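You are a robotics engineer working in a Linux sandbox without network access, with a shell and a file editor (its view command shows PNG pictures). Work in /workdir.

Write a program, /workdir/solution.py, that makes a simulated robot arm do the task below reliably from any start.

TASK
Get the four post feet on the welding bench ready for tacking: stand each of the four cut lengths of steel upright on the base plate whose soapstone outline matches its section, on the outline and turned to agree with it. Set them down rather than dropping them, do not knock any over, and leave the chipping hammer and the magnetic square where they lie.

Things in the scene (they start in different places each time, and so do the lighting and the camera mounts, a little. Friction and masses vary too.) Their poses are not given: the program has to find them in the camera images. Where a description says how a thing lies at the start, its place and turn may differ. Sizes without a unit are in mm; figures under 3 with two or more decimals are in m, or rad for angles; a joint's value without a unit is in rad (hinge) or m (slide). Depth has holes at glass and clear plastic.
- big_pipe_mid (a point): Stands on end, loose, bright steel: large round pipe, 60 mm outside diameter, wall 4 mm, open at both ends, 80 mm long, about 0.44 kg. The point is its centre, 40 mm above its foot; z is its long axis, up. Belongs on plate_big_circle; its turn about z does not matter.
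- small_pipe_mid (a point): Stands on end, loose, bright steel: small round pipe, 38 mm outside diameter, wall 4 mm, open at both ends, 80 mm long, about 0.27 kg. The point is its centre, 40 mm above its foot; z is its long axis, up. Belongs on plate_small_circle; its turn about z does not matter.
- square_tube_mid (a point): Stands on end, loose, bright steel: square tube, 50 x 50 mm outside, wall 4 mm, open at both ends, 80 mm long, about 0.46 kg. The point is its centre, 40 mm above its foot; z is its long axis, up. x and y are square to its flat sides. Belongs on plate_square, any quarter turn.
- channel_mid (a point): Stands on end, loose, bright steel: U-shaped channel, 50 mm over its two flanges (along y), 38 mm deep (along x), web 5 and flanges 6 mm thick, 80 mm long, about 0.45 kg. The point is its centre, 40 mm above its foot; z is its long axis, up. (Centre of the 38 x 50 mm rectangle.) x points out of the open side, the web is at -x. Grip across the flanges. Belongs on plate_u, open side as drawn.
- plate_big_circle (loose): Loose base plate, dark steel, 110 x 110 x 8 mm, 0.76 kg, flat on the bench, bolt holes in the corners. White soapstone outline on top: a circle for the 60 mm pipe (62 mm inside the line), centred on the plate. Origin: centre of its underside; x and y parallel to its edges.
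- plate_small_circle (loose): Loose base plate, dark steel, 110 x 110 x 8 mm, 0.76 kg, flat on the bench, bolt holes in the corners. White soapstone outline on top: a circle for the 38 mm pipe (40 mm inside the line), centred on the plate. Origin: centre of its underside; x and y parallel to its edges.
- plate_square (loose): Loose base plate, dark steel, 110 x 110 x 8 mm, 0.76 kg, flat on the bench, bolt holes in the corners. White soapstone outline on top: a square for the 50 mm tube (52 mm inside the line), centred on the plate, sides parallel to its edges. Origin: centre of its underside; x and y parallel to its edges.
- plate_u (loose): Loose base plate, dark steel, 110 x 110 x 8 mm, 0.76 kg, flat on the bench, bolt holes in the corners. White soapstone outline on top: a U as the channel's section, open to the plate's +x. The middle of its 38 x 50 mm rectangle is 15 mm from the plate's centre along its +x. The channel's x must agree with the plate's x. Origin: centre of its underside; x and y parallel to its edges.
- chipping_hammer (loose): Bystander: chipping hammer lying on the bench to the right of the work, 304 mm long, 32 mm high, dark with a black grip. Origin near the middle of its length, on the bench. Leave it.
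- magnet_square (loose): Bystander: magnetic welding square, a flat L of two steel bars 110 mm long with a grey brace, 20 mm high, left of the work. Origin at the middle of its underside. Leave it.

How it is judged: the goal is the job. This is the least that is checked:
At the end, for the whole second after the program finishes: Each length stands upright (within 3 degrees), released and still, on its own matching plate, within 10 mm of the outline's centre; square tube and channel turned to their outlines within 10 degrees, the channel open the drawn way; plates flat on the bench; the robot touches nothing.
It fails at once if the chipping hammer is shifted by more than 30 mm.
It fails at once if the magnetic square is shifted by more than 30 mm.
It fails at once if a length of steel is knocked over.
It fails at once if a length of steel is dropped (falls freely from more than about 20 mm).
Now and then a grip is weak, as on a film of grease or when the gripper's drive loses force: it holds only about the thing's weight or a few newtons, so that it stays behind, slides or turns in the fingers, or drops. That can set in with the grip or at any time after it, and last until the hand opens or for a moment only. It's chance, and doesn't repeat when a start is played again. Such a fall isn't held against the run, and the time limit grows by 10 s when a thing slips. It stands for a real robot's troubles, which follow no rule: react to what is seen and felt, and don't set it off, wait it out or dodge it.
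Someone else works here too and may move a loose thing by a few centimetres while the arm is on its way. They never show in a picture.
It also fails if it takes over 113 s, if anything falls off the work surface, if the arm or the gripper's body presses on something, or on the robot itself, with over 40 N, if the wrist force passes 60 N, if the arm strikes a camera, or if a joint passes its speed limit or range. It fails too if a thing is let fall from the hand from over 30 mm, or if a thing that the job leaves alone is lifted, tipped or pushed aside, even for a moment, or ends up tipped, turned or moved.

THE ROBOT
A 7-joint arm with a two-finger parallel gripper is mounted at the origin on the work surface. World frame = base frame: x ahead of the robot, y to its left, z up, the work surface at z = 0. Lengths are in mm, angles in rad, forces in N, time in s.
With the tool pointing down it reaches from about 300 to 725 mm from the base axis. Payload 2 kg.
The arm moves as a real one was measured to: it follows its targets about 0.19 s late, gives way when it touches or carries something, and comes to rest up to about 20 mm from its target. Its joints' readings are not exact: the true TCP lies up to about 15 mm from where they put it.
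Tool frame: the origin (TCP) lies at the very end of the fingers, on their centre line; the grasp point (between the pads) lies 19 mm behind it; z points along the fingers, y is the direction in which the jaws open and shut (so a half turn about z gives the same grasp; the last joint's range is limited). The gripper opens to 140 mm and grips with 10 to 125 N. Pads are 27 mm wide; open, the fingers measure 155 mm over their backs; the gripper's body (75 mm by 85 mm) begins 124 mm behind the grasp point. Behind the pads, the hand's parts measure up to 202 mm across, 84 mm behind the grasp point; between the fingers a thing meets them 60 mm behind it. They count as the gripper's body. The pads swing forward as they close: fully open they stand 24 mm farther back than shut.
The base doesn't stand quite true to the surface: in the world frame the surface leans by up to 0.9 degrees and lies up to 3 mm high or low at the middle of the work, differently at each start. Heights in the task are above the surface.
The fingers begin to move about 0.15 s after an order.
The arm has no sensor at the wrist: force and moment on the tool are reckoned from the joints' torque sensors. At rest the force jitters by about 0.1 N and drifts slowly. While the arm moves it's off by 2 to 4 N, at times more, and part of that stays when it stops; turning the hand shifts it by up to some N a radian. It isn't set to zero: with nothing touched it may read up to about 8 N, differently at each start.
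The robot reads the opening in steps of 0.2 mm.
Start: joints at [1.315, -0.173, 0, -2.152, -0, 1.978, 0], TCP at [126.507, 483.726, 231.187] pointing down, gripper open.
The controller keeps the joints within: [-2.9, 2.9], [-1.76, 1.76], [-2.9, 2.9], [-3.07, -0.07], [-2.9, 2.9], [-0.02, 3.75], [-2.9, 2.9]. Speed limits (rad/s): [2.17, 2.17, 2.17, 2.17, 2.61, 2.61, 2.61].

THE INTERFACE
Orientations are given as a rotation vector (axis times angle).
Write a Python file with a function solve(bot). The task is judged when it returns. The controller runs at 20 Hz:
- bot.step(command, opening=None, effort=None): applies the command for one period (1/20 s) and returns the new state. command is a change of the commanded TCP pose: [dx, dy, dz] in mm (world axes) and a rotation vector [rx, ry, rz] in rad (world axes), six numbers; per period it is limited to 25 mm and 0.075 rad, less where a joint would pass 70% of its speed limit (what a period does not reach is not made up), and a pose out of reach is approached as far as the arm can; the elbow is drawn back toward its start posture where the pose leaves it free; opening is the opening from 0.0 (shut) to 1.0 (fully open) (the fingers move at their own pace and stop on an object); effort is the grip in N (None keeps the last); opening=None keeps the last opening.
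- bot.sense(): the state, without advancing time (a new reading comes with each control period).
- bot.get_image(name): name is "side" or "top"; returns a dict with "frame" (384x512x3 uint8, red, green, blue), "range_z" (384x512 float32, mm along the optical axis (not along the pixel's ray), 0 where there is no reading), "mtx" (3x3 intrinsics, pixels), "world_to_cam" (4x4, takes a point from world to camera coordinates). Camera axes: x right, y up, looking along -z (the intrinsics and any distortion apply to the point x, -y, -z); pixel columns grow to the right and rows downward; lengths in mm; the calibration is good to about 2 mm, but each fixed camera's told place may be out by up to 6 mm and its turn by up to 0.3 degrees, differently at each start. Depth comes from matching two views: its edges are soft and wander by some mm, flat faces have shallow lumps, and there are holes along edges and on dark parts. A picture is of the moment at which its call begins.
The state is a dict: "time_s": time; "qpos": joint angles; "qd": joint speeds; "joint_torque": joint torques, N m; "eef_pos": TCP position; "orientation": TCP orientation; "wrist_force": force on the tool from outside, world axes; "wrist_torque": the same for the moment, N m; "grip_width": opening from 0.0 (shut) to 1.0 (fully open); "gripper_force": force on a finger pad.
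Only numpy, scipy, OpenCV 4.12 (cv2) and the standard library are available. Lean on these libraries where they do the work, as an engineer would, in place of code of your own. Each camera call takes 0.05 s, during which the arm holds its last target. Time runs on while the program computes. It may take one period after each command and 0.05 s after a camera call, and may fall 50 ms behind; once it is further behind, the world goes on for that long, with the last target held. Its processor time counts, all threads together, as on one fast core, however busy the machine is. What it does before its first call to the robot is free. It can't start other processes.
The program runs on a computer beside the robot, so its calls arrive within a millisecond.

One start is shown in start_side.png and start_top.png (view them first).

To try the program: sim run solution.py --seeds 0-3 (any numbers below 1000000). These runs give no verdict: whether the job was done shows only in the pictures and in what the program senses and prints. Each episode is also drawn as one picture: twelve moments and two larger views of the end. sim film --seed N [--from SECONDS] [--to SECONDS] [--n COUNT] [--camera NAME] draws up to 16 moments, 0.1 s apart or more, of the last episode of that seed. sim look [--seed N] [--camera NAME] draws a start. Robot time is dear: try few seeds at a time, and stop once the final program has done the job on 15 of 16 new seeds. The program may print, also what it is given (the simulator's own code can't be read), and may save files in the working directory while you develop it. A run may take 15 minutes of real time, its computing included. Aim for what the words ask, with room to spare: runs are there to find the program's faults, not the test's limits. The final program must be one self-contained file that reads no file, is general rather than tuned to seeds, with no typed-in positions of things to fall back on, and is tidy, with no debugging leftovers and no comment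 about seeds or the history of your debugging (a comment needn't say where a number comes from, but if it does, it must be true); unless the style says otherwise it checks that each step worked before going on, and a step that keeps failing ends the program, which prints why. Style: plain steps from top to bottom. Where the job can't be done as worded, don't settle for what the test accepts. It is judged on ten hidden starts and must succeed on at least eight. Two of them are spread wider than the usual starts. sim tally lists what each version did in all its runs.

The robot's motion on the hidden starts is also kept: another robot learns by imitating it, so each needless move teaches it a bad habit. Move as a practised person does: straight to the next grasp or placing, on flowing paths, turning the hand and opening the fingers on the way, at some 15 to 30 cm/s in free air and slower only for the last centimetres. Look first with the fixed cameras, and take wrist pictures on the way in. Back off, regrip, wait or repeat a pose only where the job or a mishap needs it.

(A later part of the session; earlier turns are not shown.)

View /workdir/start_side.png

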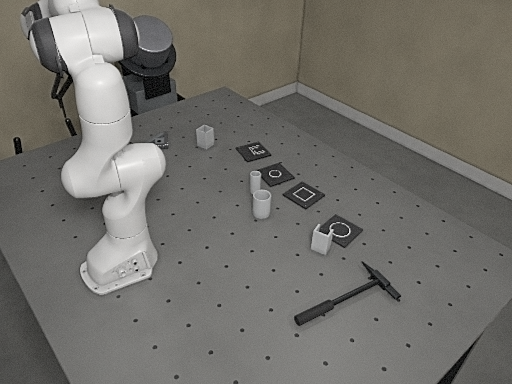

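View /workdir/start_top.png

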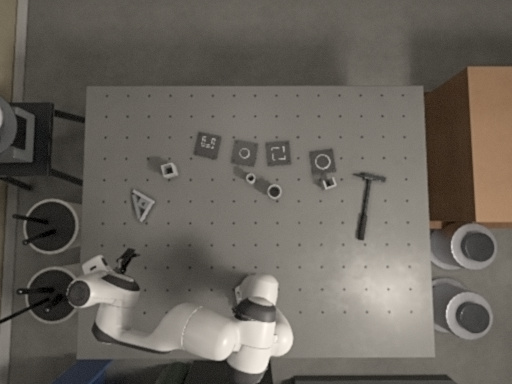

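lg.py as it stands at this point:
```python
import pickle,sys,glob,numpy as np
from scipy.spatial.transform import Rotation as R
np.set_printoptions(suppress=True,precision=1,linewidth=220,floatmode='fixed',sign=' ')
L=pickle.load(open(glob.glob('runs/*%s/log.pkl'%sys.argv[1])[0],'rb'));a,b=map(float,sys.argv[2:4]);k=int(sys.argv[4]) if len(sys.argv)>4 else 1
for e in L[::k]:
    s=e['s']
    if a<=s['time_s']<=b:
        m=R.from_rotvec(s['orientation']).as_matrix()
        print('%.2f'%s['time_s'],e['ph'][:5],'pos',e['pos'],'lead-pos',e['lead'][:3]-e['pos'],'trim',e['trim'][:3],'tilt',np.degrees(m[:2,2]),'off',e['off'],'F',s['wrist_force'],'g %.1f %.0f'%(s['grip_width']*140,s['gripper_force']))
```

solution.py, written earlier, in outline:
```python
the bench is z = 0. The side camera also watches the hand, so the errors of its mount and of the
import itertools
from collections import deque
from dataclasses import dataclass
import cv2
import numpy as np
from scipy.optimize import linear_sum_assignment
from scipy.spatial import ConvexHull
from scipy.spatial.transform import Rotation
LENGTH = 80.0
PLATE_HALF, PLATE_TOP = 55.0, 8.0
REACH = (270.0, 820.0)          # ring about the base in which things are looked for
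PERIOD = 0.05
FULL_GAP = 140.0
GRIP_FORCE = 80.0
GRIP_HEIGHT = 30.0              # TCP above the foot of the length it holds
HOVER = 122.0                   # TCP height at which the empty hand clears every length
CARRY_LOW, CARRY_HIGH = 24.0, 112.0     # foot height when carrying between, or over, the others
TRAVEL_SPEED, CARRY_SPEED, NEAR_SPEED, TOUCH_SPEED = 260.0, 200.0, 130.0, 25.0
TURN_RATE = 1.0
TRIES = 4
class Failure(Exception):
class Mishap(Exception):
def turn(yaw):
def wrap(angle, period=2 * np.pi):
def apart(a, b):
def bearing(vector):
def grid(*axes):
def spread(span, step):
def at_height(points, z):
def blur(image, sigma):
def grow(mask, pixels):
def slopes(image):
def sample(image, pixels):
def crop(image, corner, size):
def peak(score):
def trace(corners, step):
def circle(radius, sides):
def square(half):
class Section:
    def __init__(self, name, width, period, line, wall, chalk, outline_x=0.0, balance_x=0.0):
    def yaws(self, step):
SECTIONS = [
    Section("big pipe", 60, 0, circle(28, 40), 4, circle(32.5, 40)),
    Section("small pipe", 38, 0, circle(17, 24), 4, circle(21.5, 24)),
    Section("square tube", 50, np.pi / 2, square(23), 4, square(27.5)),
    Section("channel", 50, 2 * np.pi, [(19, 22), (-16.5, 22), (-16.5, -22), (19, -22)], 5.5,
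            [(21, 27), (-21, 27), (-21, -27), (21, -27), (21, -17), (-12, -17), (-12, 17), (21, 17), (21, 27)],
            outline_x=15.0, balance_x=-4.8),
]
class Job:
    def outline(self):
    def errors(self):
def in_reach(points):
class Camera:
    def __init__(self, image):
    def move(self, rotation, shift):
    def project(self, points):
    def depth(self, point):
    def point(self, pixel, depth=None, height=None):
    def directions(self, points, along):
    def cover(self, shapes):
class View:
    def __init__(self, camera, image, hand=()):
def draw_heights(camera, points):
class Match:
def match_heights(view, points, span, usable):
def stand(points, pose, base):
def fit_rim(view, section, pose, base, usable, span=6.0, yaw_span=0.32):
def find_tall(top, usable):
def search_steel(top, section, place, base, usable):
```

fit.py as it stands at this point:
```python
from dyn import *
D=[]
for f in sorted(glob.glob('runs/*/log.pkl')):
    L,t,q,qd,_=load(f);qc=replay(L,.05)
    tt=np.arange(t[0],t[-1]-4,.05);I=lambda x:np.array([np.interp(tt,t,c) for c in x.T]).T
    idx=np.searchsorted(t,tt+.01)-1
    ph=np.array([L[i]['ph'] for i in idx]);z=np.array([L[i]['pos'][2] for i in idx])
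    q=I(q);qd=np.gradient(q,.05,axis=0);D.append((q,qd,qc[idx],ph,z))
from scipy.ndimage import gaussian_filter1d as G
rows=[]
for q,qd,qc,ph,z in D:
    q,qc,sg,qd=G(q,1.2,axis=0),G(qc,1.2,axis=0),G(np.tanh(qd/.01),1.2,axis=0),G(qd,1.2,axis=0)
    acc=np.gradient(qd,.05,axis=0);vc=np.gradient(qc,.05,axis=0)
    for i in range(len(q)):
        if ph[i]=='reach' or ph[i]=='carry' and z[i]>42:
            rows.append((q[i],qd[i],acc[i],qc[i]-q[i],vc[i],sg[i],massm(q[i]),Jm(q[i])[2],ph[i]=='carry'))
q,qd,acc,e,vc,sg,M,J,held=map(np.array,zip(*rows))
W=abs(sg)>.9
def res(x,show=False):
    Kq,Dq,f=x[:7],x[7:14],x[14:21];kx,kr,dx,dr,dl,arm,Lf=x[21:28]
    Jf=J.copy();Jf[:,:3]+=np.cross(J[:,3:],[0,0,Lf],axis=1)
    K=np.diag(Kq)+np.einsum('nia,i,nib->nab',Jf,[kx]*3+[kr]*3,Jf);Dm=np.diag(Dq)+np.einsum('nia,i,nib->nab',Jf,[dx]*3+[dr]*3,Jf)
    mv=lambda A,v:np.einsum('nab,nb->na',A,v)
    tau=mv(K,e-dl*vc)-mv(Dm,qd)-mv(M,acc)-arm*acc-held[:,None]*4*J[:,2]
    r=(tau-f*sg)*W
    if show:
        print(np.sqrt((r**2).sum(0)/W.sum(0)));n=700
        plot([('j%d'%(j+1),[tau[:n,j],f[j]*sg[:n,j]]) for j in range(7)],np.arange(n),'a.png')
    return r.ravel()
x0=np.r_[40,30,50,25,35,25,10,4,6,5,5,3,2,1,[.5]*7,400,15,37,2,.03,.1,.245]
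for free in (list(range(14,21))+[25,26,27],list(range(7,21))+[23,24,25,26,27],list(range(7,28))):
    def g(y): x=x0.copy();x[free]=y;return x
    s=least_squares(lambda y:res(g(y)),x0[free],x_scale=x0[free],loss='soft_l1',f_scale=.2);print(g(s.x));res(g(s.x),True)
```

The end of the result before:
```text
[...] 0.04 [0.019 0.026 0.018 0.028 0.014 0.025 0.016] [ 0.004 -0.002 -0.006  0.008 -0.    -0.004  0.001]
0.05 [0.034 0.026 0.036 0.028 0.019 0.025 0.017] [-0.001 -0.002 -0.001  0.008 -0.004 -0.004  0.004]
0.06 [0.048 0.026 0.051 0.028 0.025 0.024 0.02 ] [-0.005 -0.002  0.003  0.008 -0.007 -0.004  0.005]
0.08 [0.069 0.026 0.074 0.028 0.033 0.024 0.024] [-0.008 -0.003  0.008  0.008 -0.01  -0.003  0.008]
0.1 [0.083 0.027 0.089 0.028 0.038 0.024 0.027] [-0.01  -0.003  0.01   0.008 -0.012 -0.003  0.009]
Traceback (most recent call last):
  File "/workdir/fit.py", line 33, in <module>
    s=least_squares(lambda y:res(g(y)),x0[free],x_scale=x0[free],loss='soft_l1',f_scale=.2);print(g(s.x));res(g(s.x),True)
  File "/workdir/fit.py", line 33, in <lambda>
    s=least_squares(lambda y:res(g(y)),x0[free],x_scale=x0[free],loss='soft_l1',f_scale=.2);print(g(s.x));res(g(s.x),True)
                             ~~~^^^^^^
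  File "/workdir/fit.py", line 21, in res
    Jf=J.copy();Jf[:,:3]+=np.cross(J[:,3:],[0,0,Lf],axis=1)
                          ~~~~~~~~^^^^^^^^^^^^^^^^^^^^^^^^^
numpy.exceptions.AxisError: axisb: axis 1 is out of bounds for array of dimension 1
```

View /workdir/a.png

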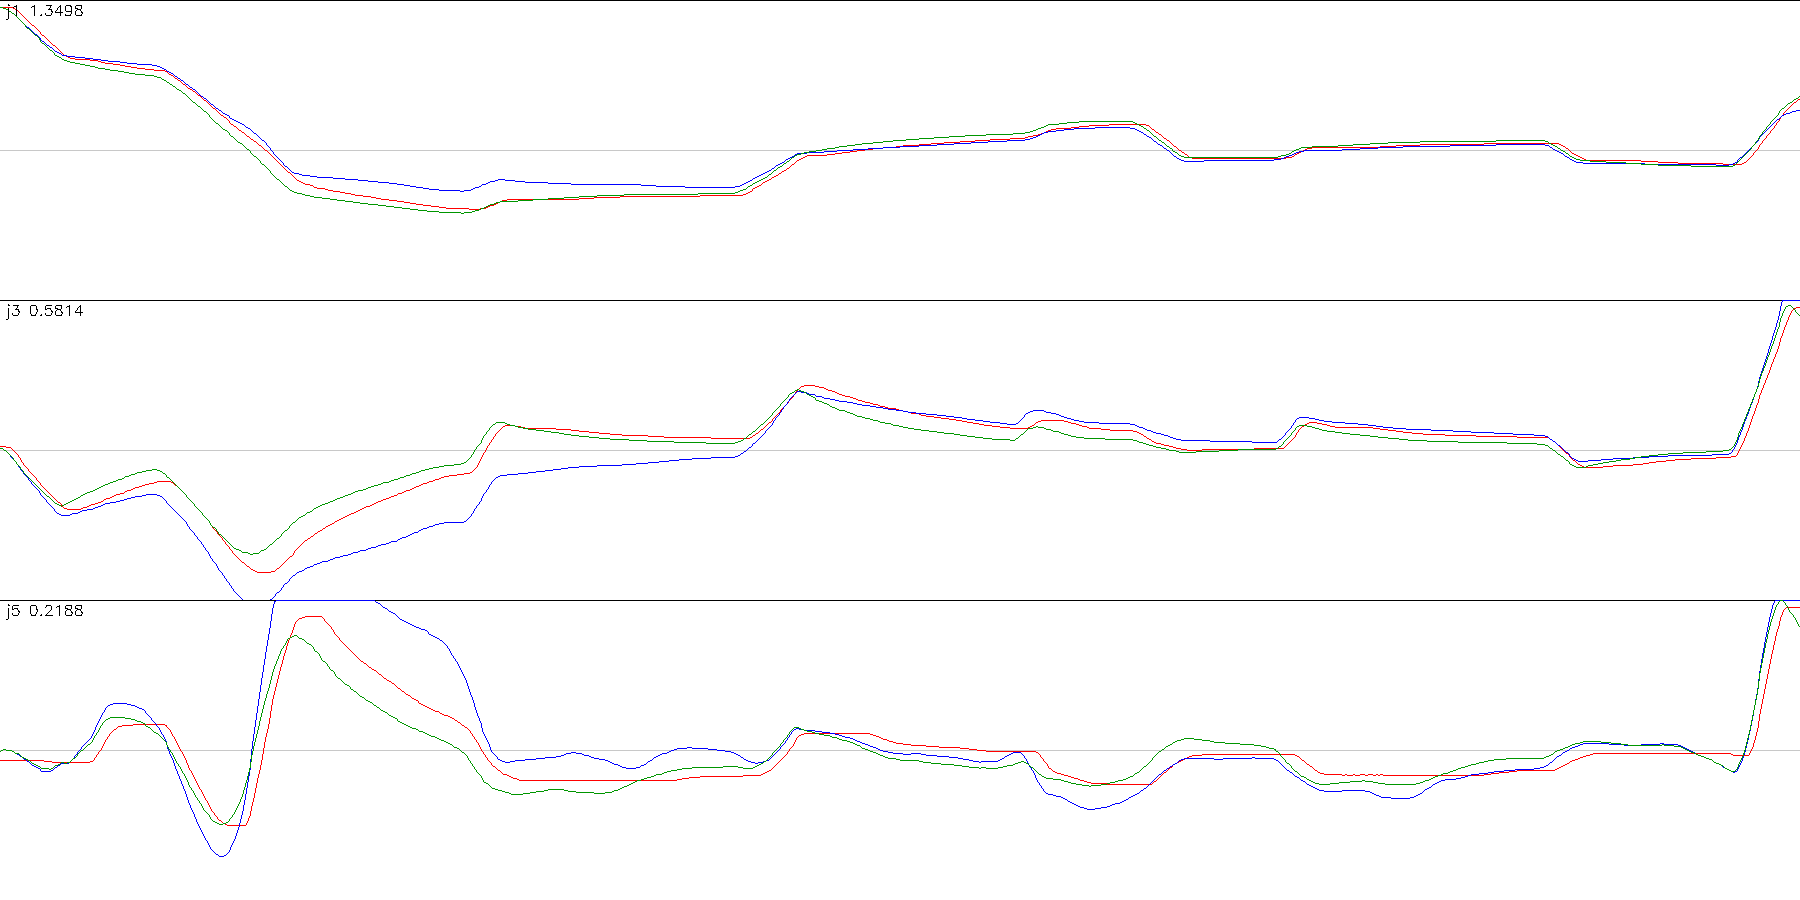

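```bash
cd /workdir; sed -i 's/np.cross(J\[:,3:\],\[0,0,Lf\],axis=1)/np.cross(J[:,3:],np.array([0,0,Lf])[None,:,None],axis=1)/; s/replay(L,.05)/replay(L,.038)/' fit.py; python3 fit.py
```

View /workdir/a.png

```text
[ 40.     30.     50.     25.     35.     25.     10.      4.      6.      5.      5.      3.      2.      1.      1.078   1.174   0.896   0.332   0.74    0.835   0.41  400.     15.     37.
   2.      0.067   0.021   0.284]
[0.547 0.983 0.688 1.418 0.329 0.265 0.584]
[ 40.     30.     50.     25.     35.     25.     10.      6.999   8.465   4.501   8.222   4.483   3.318   1.777   0.789   0.754   1.09   -0.181   0.687   0.709   0.237 400.     15.     43.642
   2.196   0.047   0.138   0.279]
[0.484 0.894 0.644 1.322 0.324 0.227 0.574]
[ 40.     30.     50.     25.     35.     25.     10.      8.43    7.595   6.063   8.209   5.757   4.302   2.021   0.7     0.685   1.043   0.147   0.577   0.497   0.146 226.018   5.567  25.478
   0.867   0.021   0.158   0.237]
[0.409 0.785 0.569 0.929 0.238 0.256 0.364]
```

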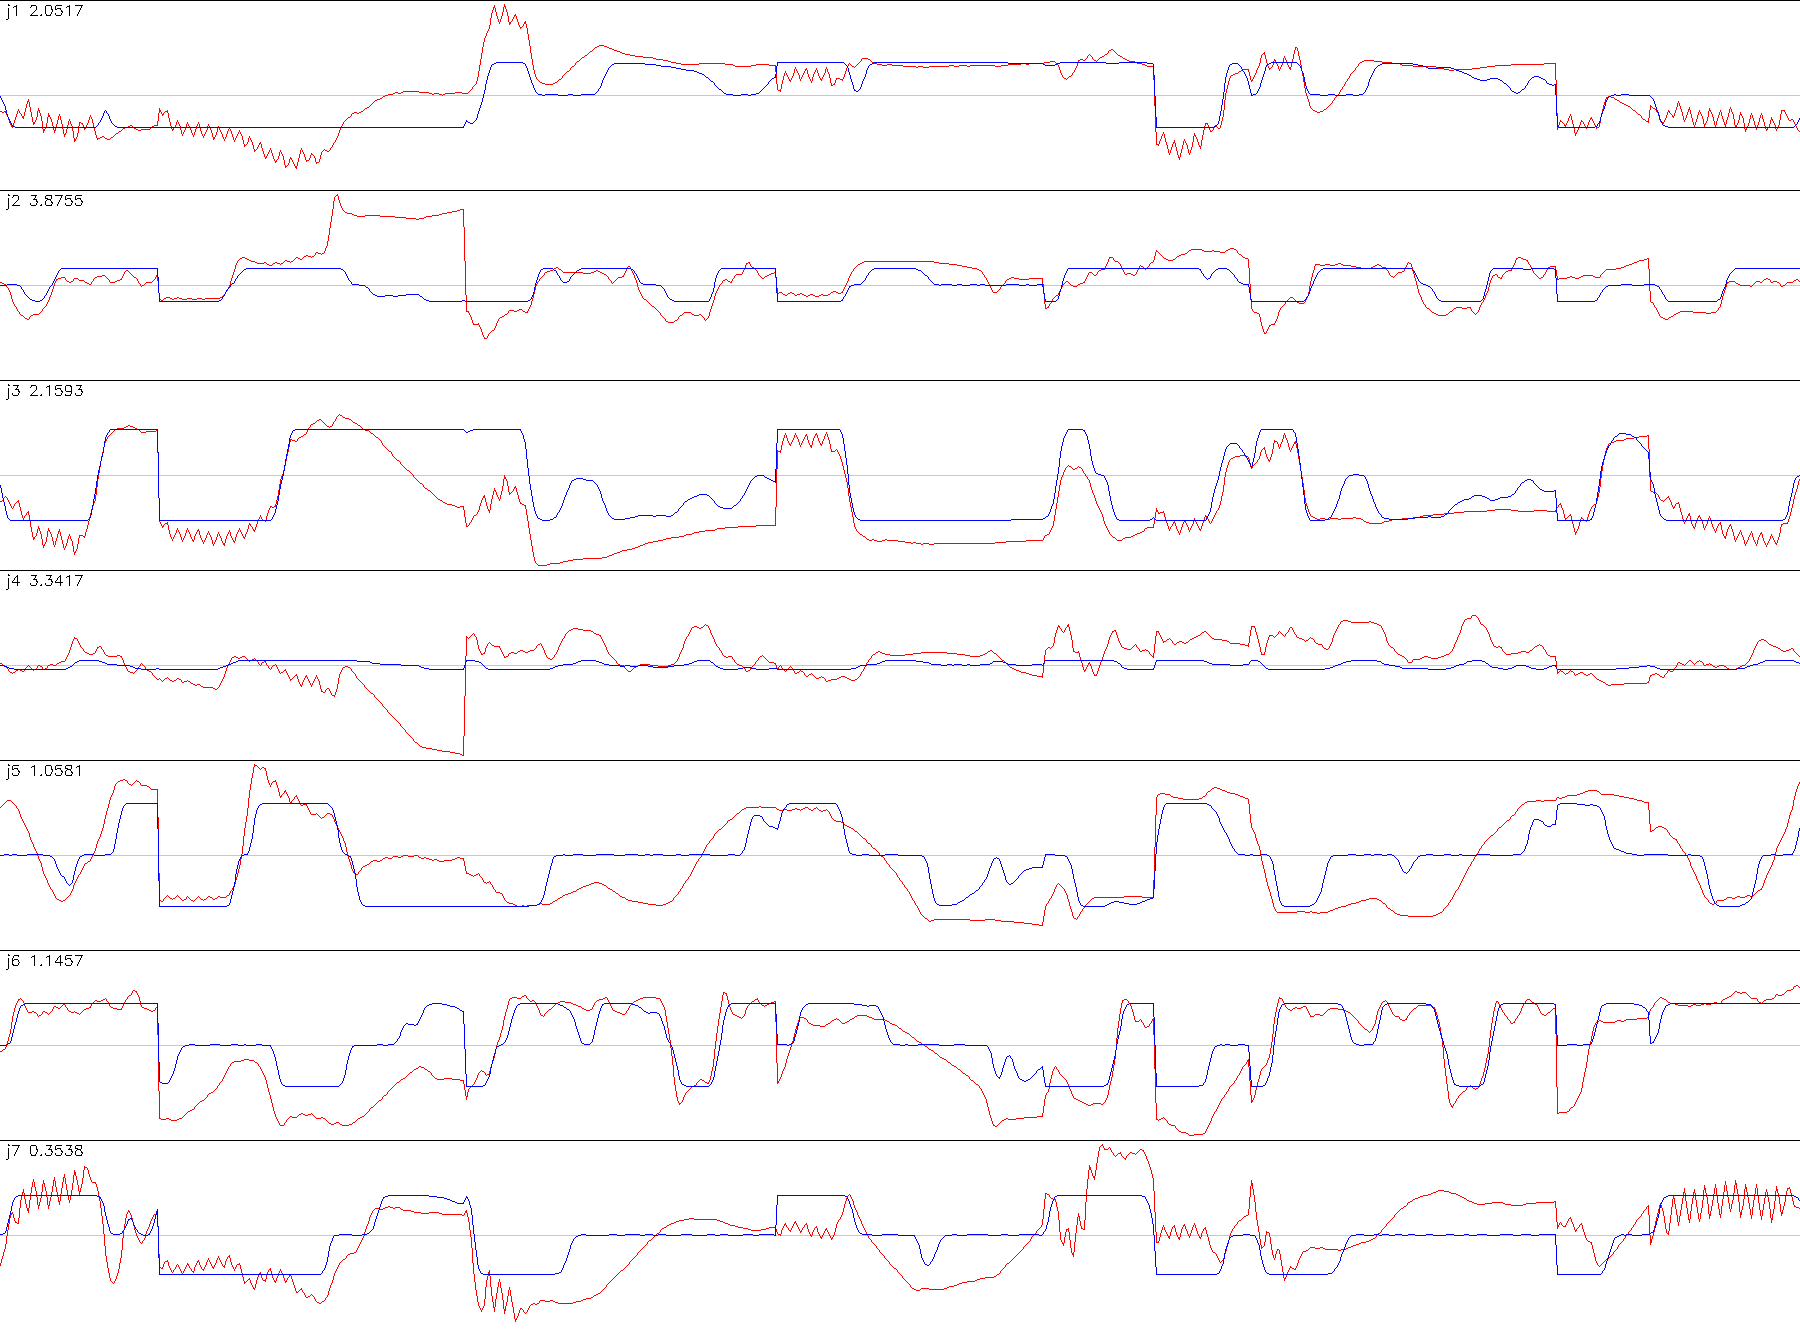

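```bash
cd /workdir; python3 lg.py 9794 3.9 13.5 3; sim film --seed 1 --from 4 --to 12 --n 12
```

```text
3.95 grip pos [ 417.8  295.2   27.9] lead-pos [-2.7 -1.3  2.1] trim [ 1.4  5.2  0.5] tilt [-0.9 -0.1] off [-5.6 -1.1 -8.5] F [-4.0 -1.5 -1.6] g 52.4 0
4.10 grip pos [ 417.9  296.2   28.4] lead-pos [-2.7 -2.3  1.7] trim [ 0.4  4.5  1.1] tilt [-0.9  0.0] off [-5.6 -1.1 -8.5] F [-4.7 -1.9 -0.8] g 48.6 80
4.30 carry pos [ 418.0  296.5   28.5] lead-pos [-2.9 -2.6 14.3] trim [-0.6  3.7  1.8] tilt [-0.9  0.1] off [-5.4 -0.8 -8.4] F [-4.7 -1.7 -2.1] g 48.6 80
4.50 carry pos [ 417.6  296.6   28.6] lead-pos [ -2.9 -12.6  23.8] trim [-1.6  2.8  2.4] tilt [-0.9  0.2] off [-5.4 -0.6 -8.5] F [-4.7 -2.0 -6.0] g 48.6 80
4.70 carry pos [ 416.6  296.8   32.3] lead-pos [ -3.9 -52.5  20.1] trim [-2.2  1.9  3.4] tilt [-0.8  0.5] off [-5.6 -0.8 -8.2] F [-5.5 -1.4 -7.2] g 48.6 80
4.90 carry pos [ 416.6  285.0   39.7] lead-pos [ -5.2 -80.5  12.6] trim [-2.5  1.0  6.5] tilt [-0.6  0.7] off [-5.4 -0.6 -8.2] F [-5.0 -0.8 -4.9] g 48.6 80
5.10 carry pos [ 416.3  247.3   44.6] lead-pos [ -5.7 -82.6   7.8] trim [-2.7  0.1 10.4] tilt [-0.7  0.4] off [-5.5 -0.6 -8.1] F [-4.4 -2.1 -4.9] g 48.6 80
5.30 carry pos [ 415.4  201.8   49.5] lead-pos [ -5.1 -76.9   2.8] trim [-3.0 -0.6 12.8] tilt [-0.9  0.1] off [-5.7 -1.1 -7.5] F [-4.9 -2.4 -4.8] g 48.6 80
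5.50 carry pos [ 413.5  160.7   52.8] lead-pos [ -3.0 -75.5  -0.4] trim [-3.2 -1.0 13.6] tilt [-0.9  0.0] off [-5.6 -0.9 -7.4] F [-5.2 -3.4 -5.0] g 48.6 80
5.70 carry pos [ 411.6  120.8   53.9] lead-pos [  0.0 -75.4  -1.5] trim [-3.4 -1.3 13.5] tilt [-1.0 -0.0] off [-5.5 -0.6 -7.3] F [-5.8 -3.1 -5.0] g 48.6 80
5.90 carry pos [ 410.6   80.4   53.9] lead-pos [  3.0 -74.7  -1.5] trim [-3.4 -1.7 13.0] tilt [-1.1 -0.1] off [-5.3 -0.3 -7.4] F [-5.8 -2.7 -5.5] g 48.6 80
6.10 carry pos [ 410.8   40.7   53.7] lead-pos [  5.6 -74.6  -1.4] trim [-3.3 -1.9 12.4] tilt [-1.2 -0.0] off [-4.8  0.7 -7.6] F [-5.1 -2.6 -5.8] g 48.6 80
6.30 carry pos [ 411.6    0.7   54.0] lead-pos [  8.7 -74.3  -1.6] trim [-3.2 -2.1 11.8] tilt [-1.1  0.1] off [-4.7  1.0 -7.5] F [-6.2 -2.1 -5.9] g 48.6 80
6.50 carry pos [409.5 -38.2  53.2] lead-pos [ 16.0 -74.8  -0.8] trim [-2.9 -2.4 11.3] tilt [-1.2  0.3] off [-4.5  1.3 -7.4] F [-4.4 -3.5 -6.1] g 48.6 80
6.70 carry pos [410.3 -75.4  56.2] lead-pos [ 22.0 -76.7  -3.8] trim [-2.3 -2.8 10.8] tilt [-0.7  0.6] off [-4.0  1.6 -6.9] F [-5.4 -2.6 -4.9] g 48.6 80
6.90 carry pos [ 414.9 -115.4   59.6] lead-pos [ 26.2 -75.5  -7.2] trim [-1.6 -3.2  9.1] tilt [-0.3  0.1] off [-3.9  1.8 -6.1] F [-4.5 -2.3 -5.9] g 48.6 80
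7.10 carry pos [ 421.4 -154.9   58.8] lead-pos [ 30.7 -74.3  -6.4] trim [-0.8 -3.6  6.9] tilt [-0.3 -0.3] off [-3.9  2.0 -5.8] F [-5.2 -3.7 -5.4] g 48.6 80
7.30 carry pos [ 431.7 -193.6   56.2] lead-pos [ 34.2 -72.8  -3.9] trim [-0.0 -4.0  5.2] tilt [-0.1 -0.4] off [-4.2  2.0 -5.3] F [-6.1 -3.4 -5.8] g 48.6 80
7.50 carry pos [ 445.7 -233.3   53.2] lead-pos [ 38.0 -68.6  -0.9] trim [ 0.6 -4.4  4.3] tilt [-0.0 -0.7] off [-3.7  2.3 -5.6] F [-6.3 -2.5 -5.4] g 48.6 80
7.70 carry pos [ 459.7 -272.5   53.2] lead-pos [ 46.6 -62.1  -0.9] trim [ 1.3 -4.7  4.1] tilt [-0.4 -0.8] off [-3.1  2.4 -4.8] F [-4.6 -3.3 -5.3] g 48.6 80
7.90 carry pos [ 478.7 -307.4   54.0] lead-pos [ 56.0 -54.8  -1.6] trim [ 2.0 -4.8  3.9] tilt [-0.8 -0.7] off [-2.1  3.0 -4.5] F [-4.8 -3.6 -5.3] g 48.6 80
8.10 carry pos [ 502.0 -338.3   53.9] lead-pos [ 40.6 -30.3 -10.8] trim [ 2.8 -5.0  3.5] tilt [-1.0 -0.6] off [-1.5  3.5 -4.1] F [-4.9 -3.7 -4.3] g 48.6 80
8.30 carry pos [ 525.9 -362.0   50.7] lead-pos [16.6 -6.5 -8.4] trim [ 3.9 -5.2  3.3] tilt [-1.1 -0.5] off [-1.3  3.8 -3.4] F [-4.6 -4.4 -4.2] g 48.6 80
8.50 carry pos [ 538.6 -370.3   44.2] lead-pos [ 3.9  2.1 -1.8] trim [ 6.6 -5.1  3.5] tilt [-1.2 -0.3] off [-1.5  4.0 -2.8] F [-4.9 -3.5 -3.9] g 48.6 80
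8.70 carry pos [ 543.4 -370.7   44.2] lead-pos [-1.0  2.8 -1.8] trim [ 7.3 -4.2  3.4] tilt [-0.9  0.1] off [-1.3  4.3 -2.8] F [-7.0 -3.5 -0.9] g 48.6 80
8.90 carry pos [ 545.5 -370.1   44.3] lead-pos [-3.1  2.2 -1.9] trim [ 6.8 -3.3  2.8] tilt [-0.5  0.5] off [-1.3  4.3 -2.7] F [-7.4 -3.5  0.7] g 48.6 80
9.10 carry pos [ 546.6 -370.0   44.1] lead-pos [-4.2  2.1 -1.8] trim [ 5.6 -2.5  2.2] tilt [-0.5  0.5] off [-1.1  4.5 -2.8] F [-7.9 -3.1  2.9] g 48.6 81
9.30 carry pos [ 546.6 -369.7   44.1] lead-pos [-4.1  1.9 -1.8] trim [ 4.2 -1.7  1.6] tilt [-0.7  0.4] off [-1.2  4.6 -2.7] F [-7.2 -3.2  3.4] g 48.6 81
9.50 carry pos [ 546.5 -369.5   44.1] lead-pos [-4.1  1.4 -1.7] trim [ 2.7 -1.0  1.0] tilt [-0.8  0.3] off [-1.1  4.6 -2.6] F [-5.7 -4.2  2.6] g 48.6 81
9.70 carry pos [ 546.4 -369.2   44.1] lead-pos [-4.0  1.1 -1.7] trim [ 1.3 -0.4  0.5] tilt [-0.9  0.3] off [-1.0  4.7 -2.6] F [-4.9 -4.5  2.3] g 48.6 81
9.90 carry pos [ 546.7 -369.0   43.8] lead-pos [-4.5  0.7 -1.5] trim [-0.2  0.0 -0.1] tilt [-0.9  0.2] off [-0.9  4.8 -2.8] F [-5.2 -4.3  2.4] g 48.6 81
10.10 carry pos [ 546.9 -369.0   43.8] lead-pos [-4.7  0.9 -1.4] trim [-1.7  0.4 -0.7] tilt [-0.9  0.2] off [-0.7  4.8 -2.8] F [-5.2 -4.1  2.3] g 48.6 81
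10.30 carry pos [ 547.2 -368.8   43.5] lead-pos [-5.0  0.6 -1.2] trim [-3.3  0.8 -1.2] tilt [-0.9  0.1] off [-0.5  5.0 -3.0] F [-4.7 -4.1  2.5] g 48.6 81
10.50 carry pos [ 546.9 -368.8   43.7] lead-pos [-4.7  1.0 -1.3] trim [-4.9  1.0 -1.7] tilt [-0.7  0.0] off [-0.6  4.9 -2.8] F [-4.0 -3.9  2.7] g 48.6 81
10.70 carry pos [ 545.5 -368.6   43.9] lead-pos [-3.3  1.0 -1.6] trim [-6.5  1.2 -2.1] tilt [-0.6 -0.0] off [-1.0  4.6 -2.5] F [-3.8 -3.9  2.6] g 48.6 81
10.90 carry pos [ 544.2 -368.0   43.8] lead-pos [-2.0  0.4 -1.5] trim [-7.7  1.3 -2.5] tilt [-0.6 -0.0] off [-0.9  4.6 -2.6] F [-3.1 -4.0  3.0] g 48.6 81
11.05 set_d pos [ 543.6 -367.7   43.8] lead-pos [-1.4  0.1 -4.0] trim [-8.2  1.3 -2.8] tilt [-0.7 -0.1] off [-0.9  4.6 -2.6] F [-2.9 -3.9  3.0] g 48.6 81
11.20 set_d pos [ 543.4 -367.6   43.8] lead-pos [-1.2 -0.0 -7.7] trim [-8.2  1.3 -2.8] tilt [-0.7 -0.1] off [-0.9  4.6 -2.6] F [-2.9 -3.9  3.4] g 48.6 81
11.35 set_d pos [ 543.4 -367.6   43.7] lead-pos [ -1.2  -0.1 -11.3] trim [-8.2  1.3 -2.8] tilt [-0.6 -0.1] off [-0.9  4.6 -2.6] F [-3.1 -3.8  4.9] g 48.6 81
11.50 set_d pos [ 543.4 -367.5   43.6] lead-pos [ -1.2  -0.1 -15.0] trim [-8.2  1.3 -2.8] tilt [-0.6 -0.1] off [-0.9  4.6 -2.6] F [-3.4 -3.5  7.0] g 48.6 81
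11.65 set_d pos [ 543.5 -367.5   43.5] lead-pos [ -1.2  -0.2 -18.7] trim [-8.2  1.3 -2.8] tilt [-0.5 -0.1] off [-0.9  4.6 -2.6] F [-3.7 -3.3  8.9] g 48.6 81
11.80 relea pos [ 543.5 -367.5   43.5] lead-pos [ -1.2  -0.2 -11.8] trim [-8.2  1.3 -2.8] tilt [-0.5 -0.2] off [-0.9  4.6 -2.6] F [-3.9 -3.3  9.2] g 48.6 81
11.95 relea pos [ 538.7 -364.2   38.5] lead-pos [ 3.5 -3.5 -6.8] trim [-8.2  1.3 -2.8] tilt [-0.9  0.3] off [-0.9  4.6 -2.6] F [-4.3 -3.7 -1.1] g 64.0 0
12.15 relea pos [ 530.9 -360.0   28.9] lead-pos [11.4 -7.6 27.4] trim [-7.0  0.4 -2.7] tilt [-1.7  0.8] off [-1.1  4.5 -2.5] F [-4.4 -4.2 -1.5] g 82.0 0
12.35 relea pos [ 531.7 -360.9   29.9] lead-pos [10.5 -6.7 59.2] trim [-2.9 -2.4 -1.8] tilt [-1.6  0.6] off [-1.2  4.3 -2.3] F [-4.8 -4.1 -2.0] g 82.0 0
12.55 relea pos [ 542.1 -367.4   48.3] lead-pos [ 0.1 -0.2 73.7] trim [-0.2 -4.2 -1.5] tilt [-0.4 -0.4] off [-1.2  4.4 -2.2] F [-4.6 -3.6 -1.2] g 82.0 0
12.75 reach pos [ 547.1 -369.3   83.4] lead-pos [-4.6 47.4 38.6] trim [-0.8 -4.0 -1.1] tilt [ 0.1 -0.6] off [-1.2  4.4 -2.2] F [-6.0 -3.3 -0.4] g 89.3 0
12.95 reach pos [ 548.4 -358.7  112.0] lead-pos [-5.7 82.5 10.0] trim [-2.0 -3.4 -0.6] tilt [ 0.1 -0.5] off [-1.4  4.3 -2.5] F [-4.9 -4.7 -0.6] g 92.0 0
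13.15 reach pos [ 552.6 -321.2  118.2] lead-pos [-9.7 90.7  3.8] trim [-2.4 -3.0  1.0] tilt [-0.3  0.1] off [-1.4  4.3 -2.5] F [-4.5 -5.2 -0.9] g 92.0 0
13.35 reach pos [ 551.7 -270.0  116.2] lead-pos [-8.6 73.7  5.8] trim [-2.9 -2.5  2.6] tilt [-1.4  0.8] off [-1.1  4.5 -3.2] F [-2.8 -4.4 -1.0] g 92.0 0
picture: /workdir/pics/part_0_1.png
```

```bash
cd /workdir; cat > rp.py <<'E'
import pickle,glob,sys,importlib
import numpy as np,cv2
from solution import *
import solution as S
np.set_printoptions(suppress=True,precision=2,linewidth=220)
def frames(tag):
    out=[]
    for f in sorted(glob.glob('runs/*%s/im*.pkl'%tag)):
        for n,s,im,x in pickle.load(open(f,'rb')):
            im['range_z']=im['range_z'].astype('f4')/8;out.append((n,s,im,x))
    return out
class B:
    def __init__(s,F): s.F=F;s.k=0;s.cur=None
    def sense(s): return (s.cur or s.F[0])[1]
    def get_image(s,n):
        if s.cur: return s.cur[2]
        return [f for f in s.F if f[0]==n][0][2]
def scene(tag):
    F=frames(tag);b=B(F);sc=Scene(b);return F,b,sc
def restore(sc,b,f):
    n,s,im,x=f;b.cur=f;sc.arm.state=s;sc.arm.offset=x['off'].copy()
    for j,(a,p) in zip(sc.jobs,x['jobs']): j.steel,j.plate=a.copy(),p.copy()
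    sc.held=None if x['held'] is None else sc.jobs[x['held']];sc.in_hand=x['in_hand']
    return View(sc.cameras[n],im,sc.arm.parts())
def tile(sc,f,v,Z=5,W=60,H=72):
    c=(v.camera.project(sc.arm.position+[0,0,25])-[W/2,H/2]).astype(int)
    im=cv2.resize((crop(f[2]['frame'],c,(W,H))[...,::-1]*1.35).clip(0,255).astype('u1'),None,fx=Z,fy=Z,interpolation=cv2.INTER_CUBIC)
    def dots(P,col):
        for x in v.camera.project(P): cv2.circle(im,tuple(((x-c+.5)*Z).astype(int).tolist()),1,col,-1)
    for j in sc.jobs:
        dots(stand(j.section.rim,*sc.standing(j)),(0,0,255));dots(stand(S.EDGE_POINTS,j.plate,8),(255,100,0))
    for p in sc.arm.parts()[2::5]: dots(p,(0,255,0))
    cv2.putText(im,'%.2f %s'%(f[1]['time_s'],f[3]['ph']),(3,14),0,.5,(0,255,255));return im
def sheet(T,n=6,fn='a.png'):
    while len(T)%n: T.append(T[0]*0)
    cv2.imwrite(fn,np.vstack([np.hstack(T[i:i+n]) for i in range(0,len(T),n)]))
if __name__=='__main__':
    F,b,sc=scene(sys.argv[1]);a,z=map(float,sys.argv[2:4]);k=int(sys.argv[4]) if len(sys.argv)>4 else 1
    sheet([tile(sc,f,restore(sc,b,f)) for f in [f for f in F if f[3] and f[0]=='side' and a<=f[1]['time_s']<=z][::k]])
E
python3 rp.py 9794 3 12.6 2; cp a.png b.png; python3 rp.py 9795 4 13.8 2
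```

View /workdir/b.png

View /workdir/a.png

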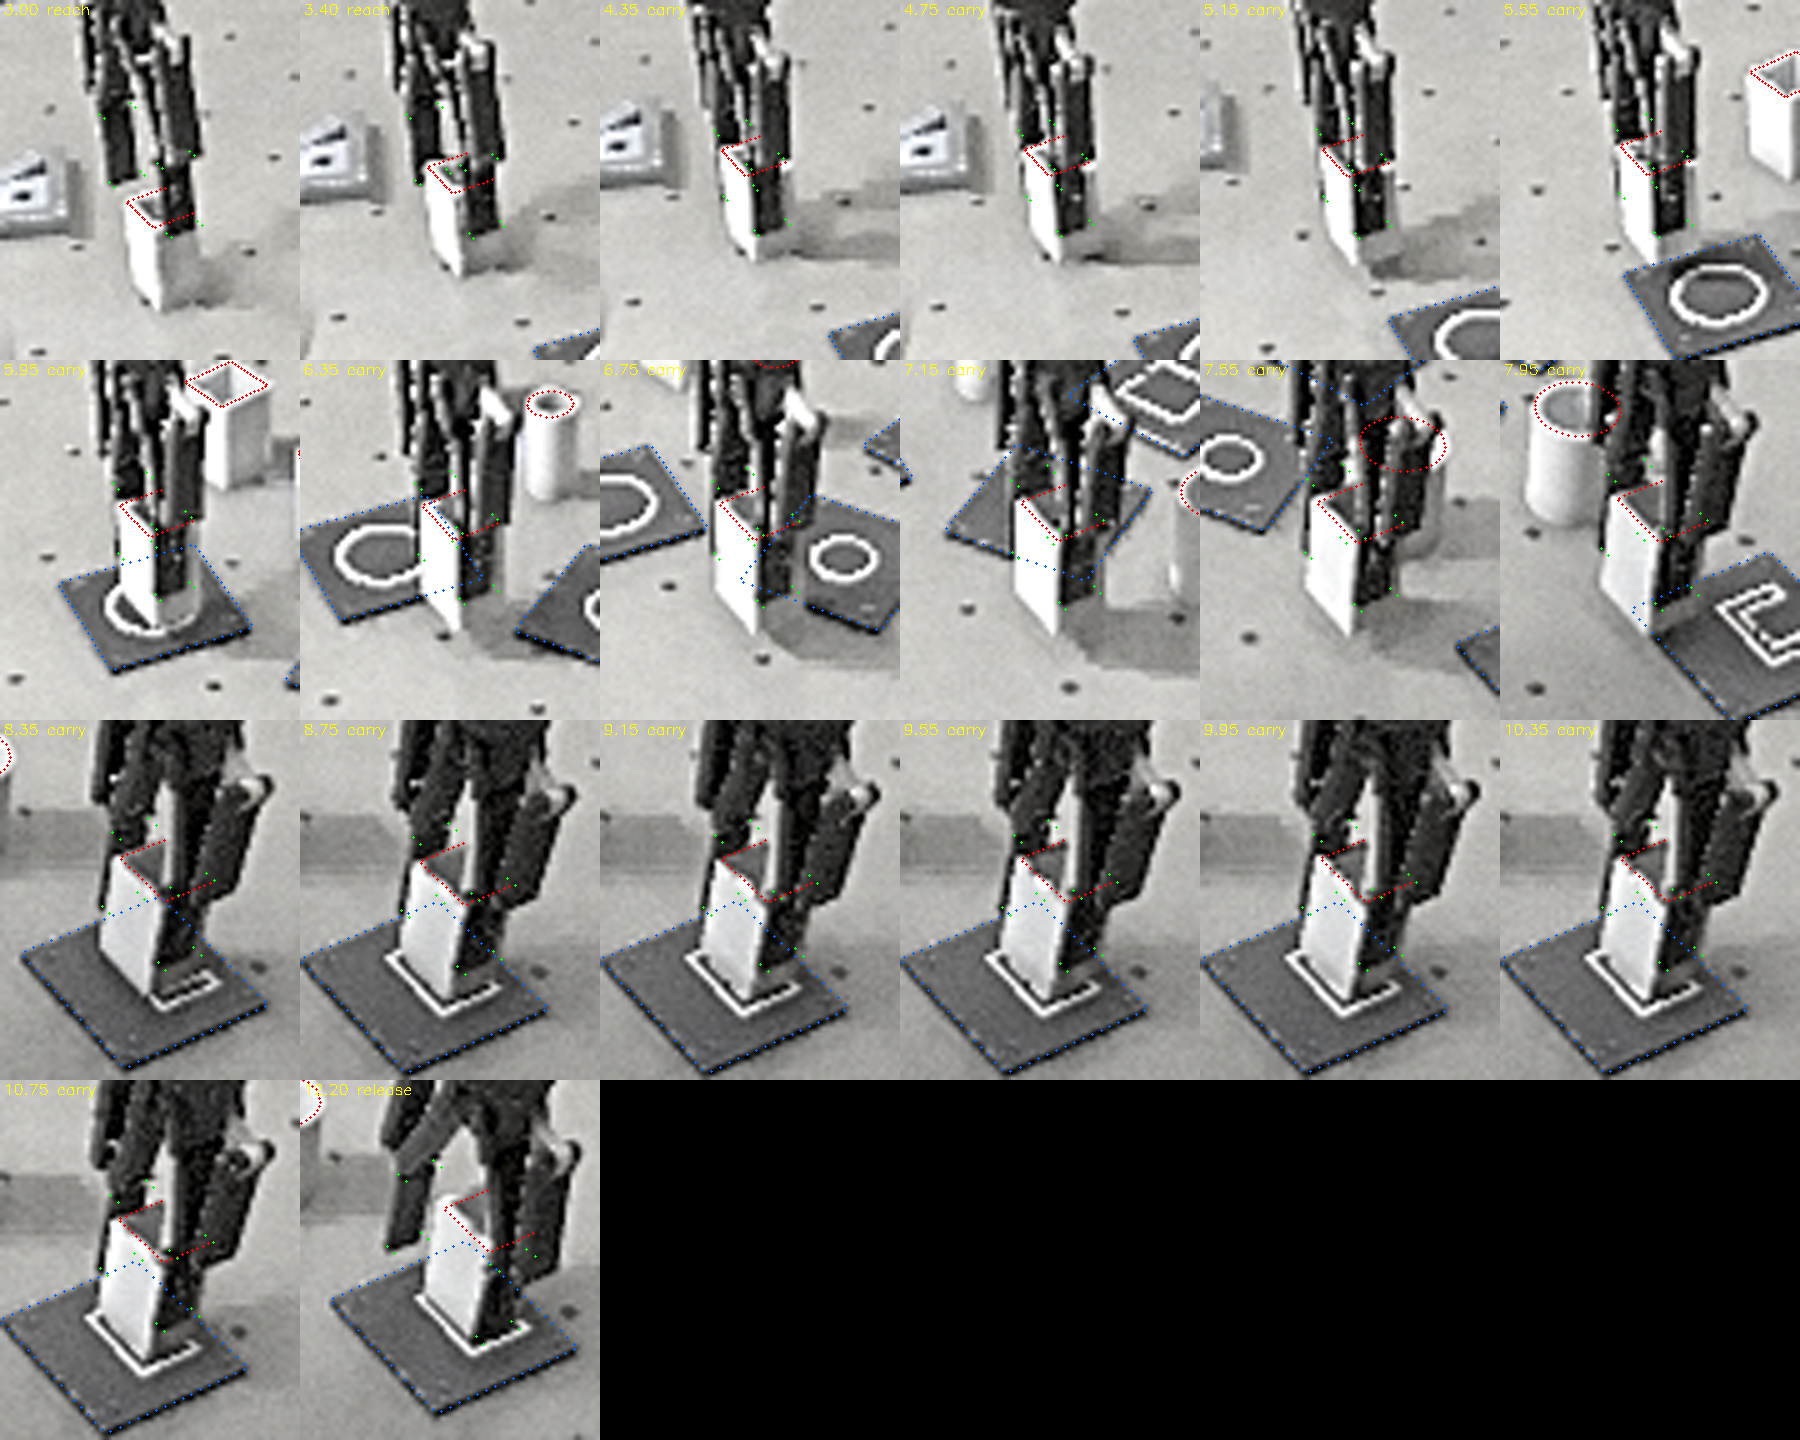

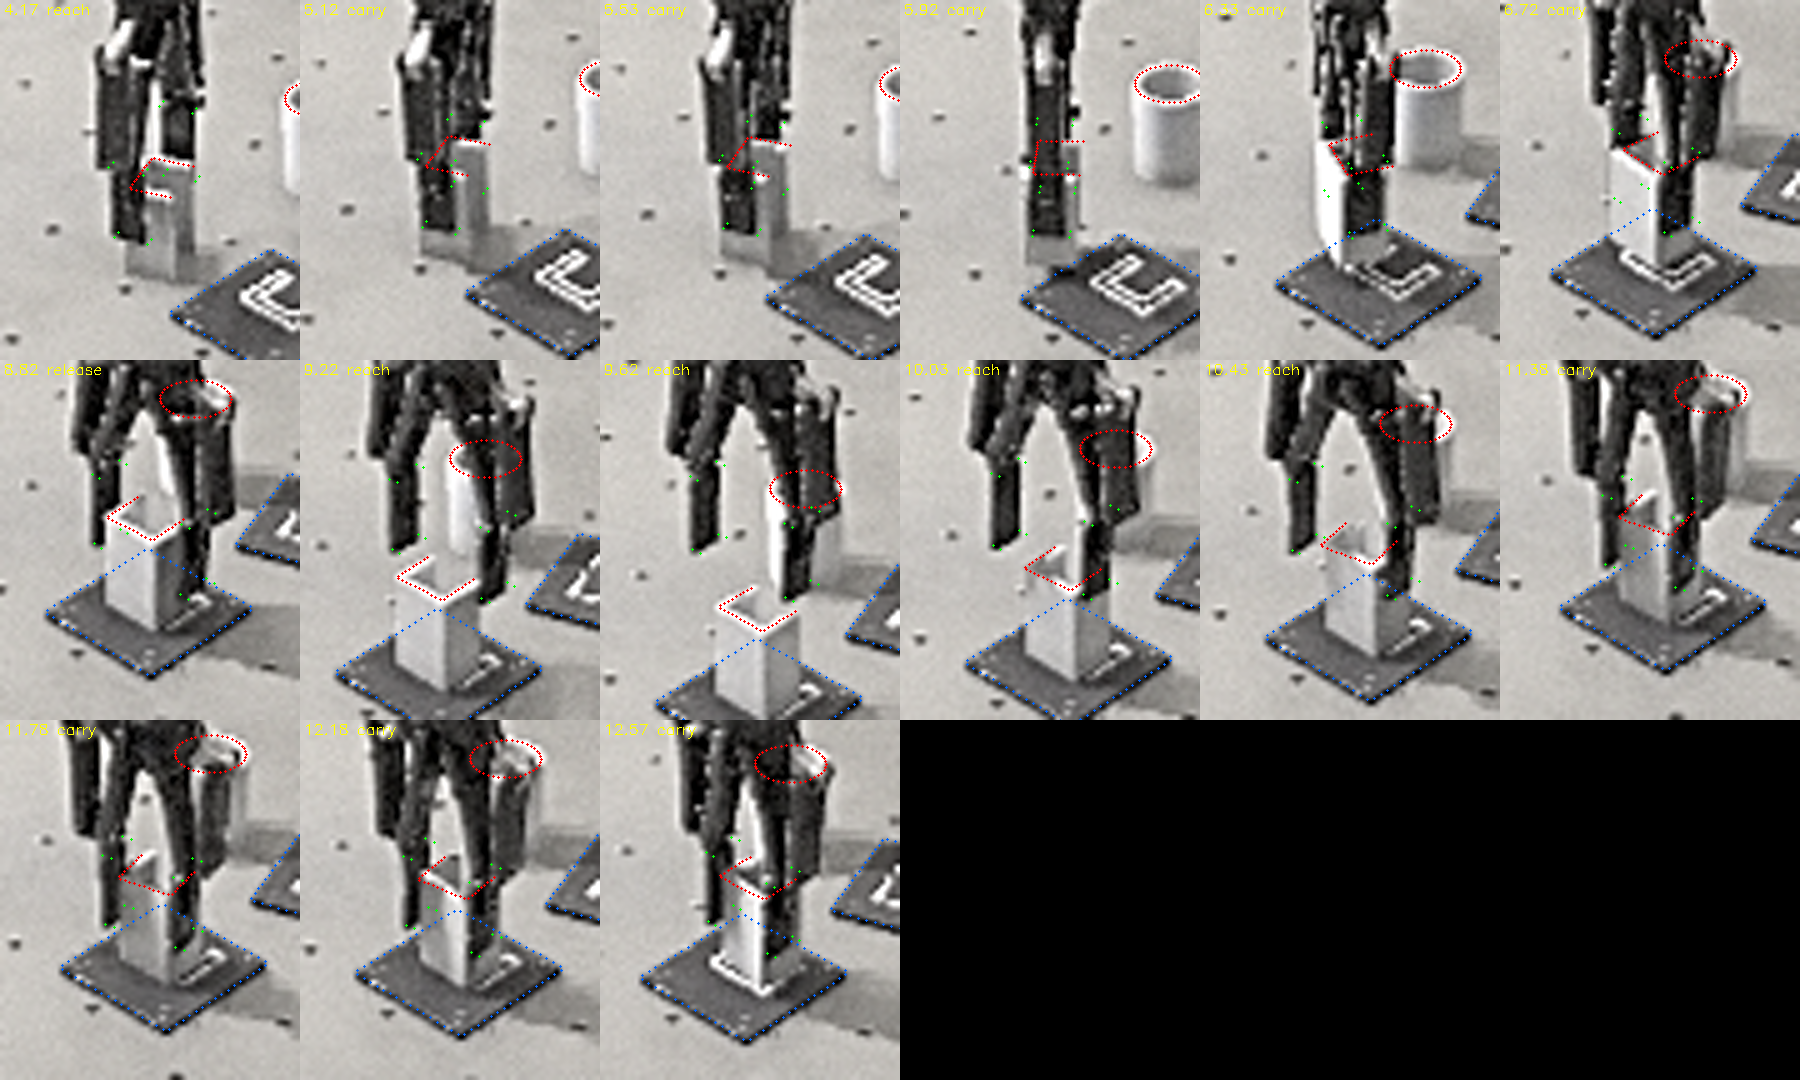

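```bash
cd /workdir; cat > h1.py <<'E'
from rp import *
def cast(cam,parts,rays):
    T=[]
    for p in parts:
        eq=ConvexHull(p).equations;den=rays@eq[:,:3].T;t=-(eq[:,:3]@cam.eye+eq[:,3])/den
        a=np.where(den<0,t,-1e9).max(-1);b=np.where(den>0,t,1e9).min(-1);T.append(np.where(a<b,a,1e9))
    return np.array(T)
if __name__=='__main__':
  T=[]
  for tag,ts in (('9794',(3.4,4.35,6.35,7.95,9.15,10.35,17,25,32,43)),('9795',(4.17,5.9,6.7,9.6,16,19,29,39))):
    F,b,sc=scene(tag);F=[f for f in F if f[3] and f[0]=='side']
    for t in ts:
        f=min(F,key=lambda f:abs(f[1]['time_s']-t));v=restore(sc,b,f);cam=v.camera
        e=fit_hand(v,sc.arm.parts());sc.arm.offset+=e
        c=(cam.project(sc.arm.position+[0,0,120])-[33,55]).astype(int);W,H=66,110
        Z=cast(cam,sc.arm.parts(),cam.rays[c[1]:c[1]+H,c[0]:c[0]+W]).min(0);r=crop(v.depth,c,(W,H))-Z
        im=cv2.applyColorMap(np.clip(128+r*6,0,255).astype('u1'),cv2.COLORMAP_JET);g=crop(f[2]['frame'],c,(W,H))
        m=(Z<1e8)&(abs(r)<100);im[~m]=g[~m]
        im=cv2.resize(im,None,fx=4,fy=4,interpolation=cv2.INTER_NEAREST);cv2.putText(im,'%.1f %s'%(t,sc.arm.offset.round()),(3,430),0,.5,(0,255,255));T.append(im)
  sheet(T)
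E
python3 h1.py
```

View /workdir/a.png

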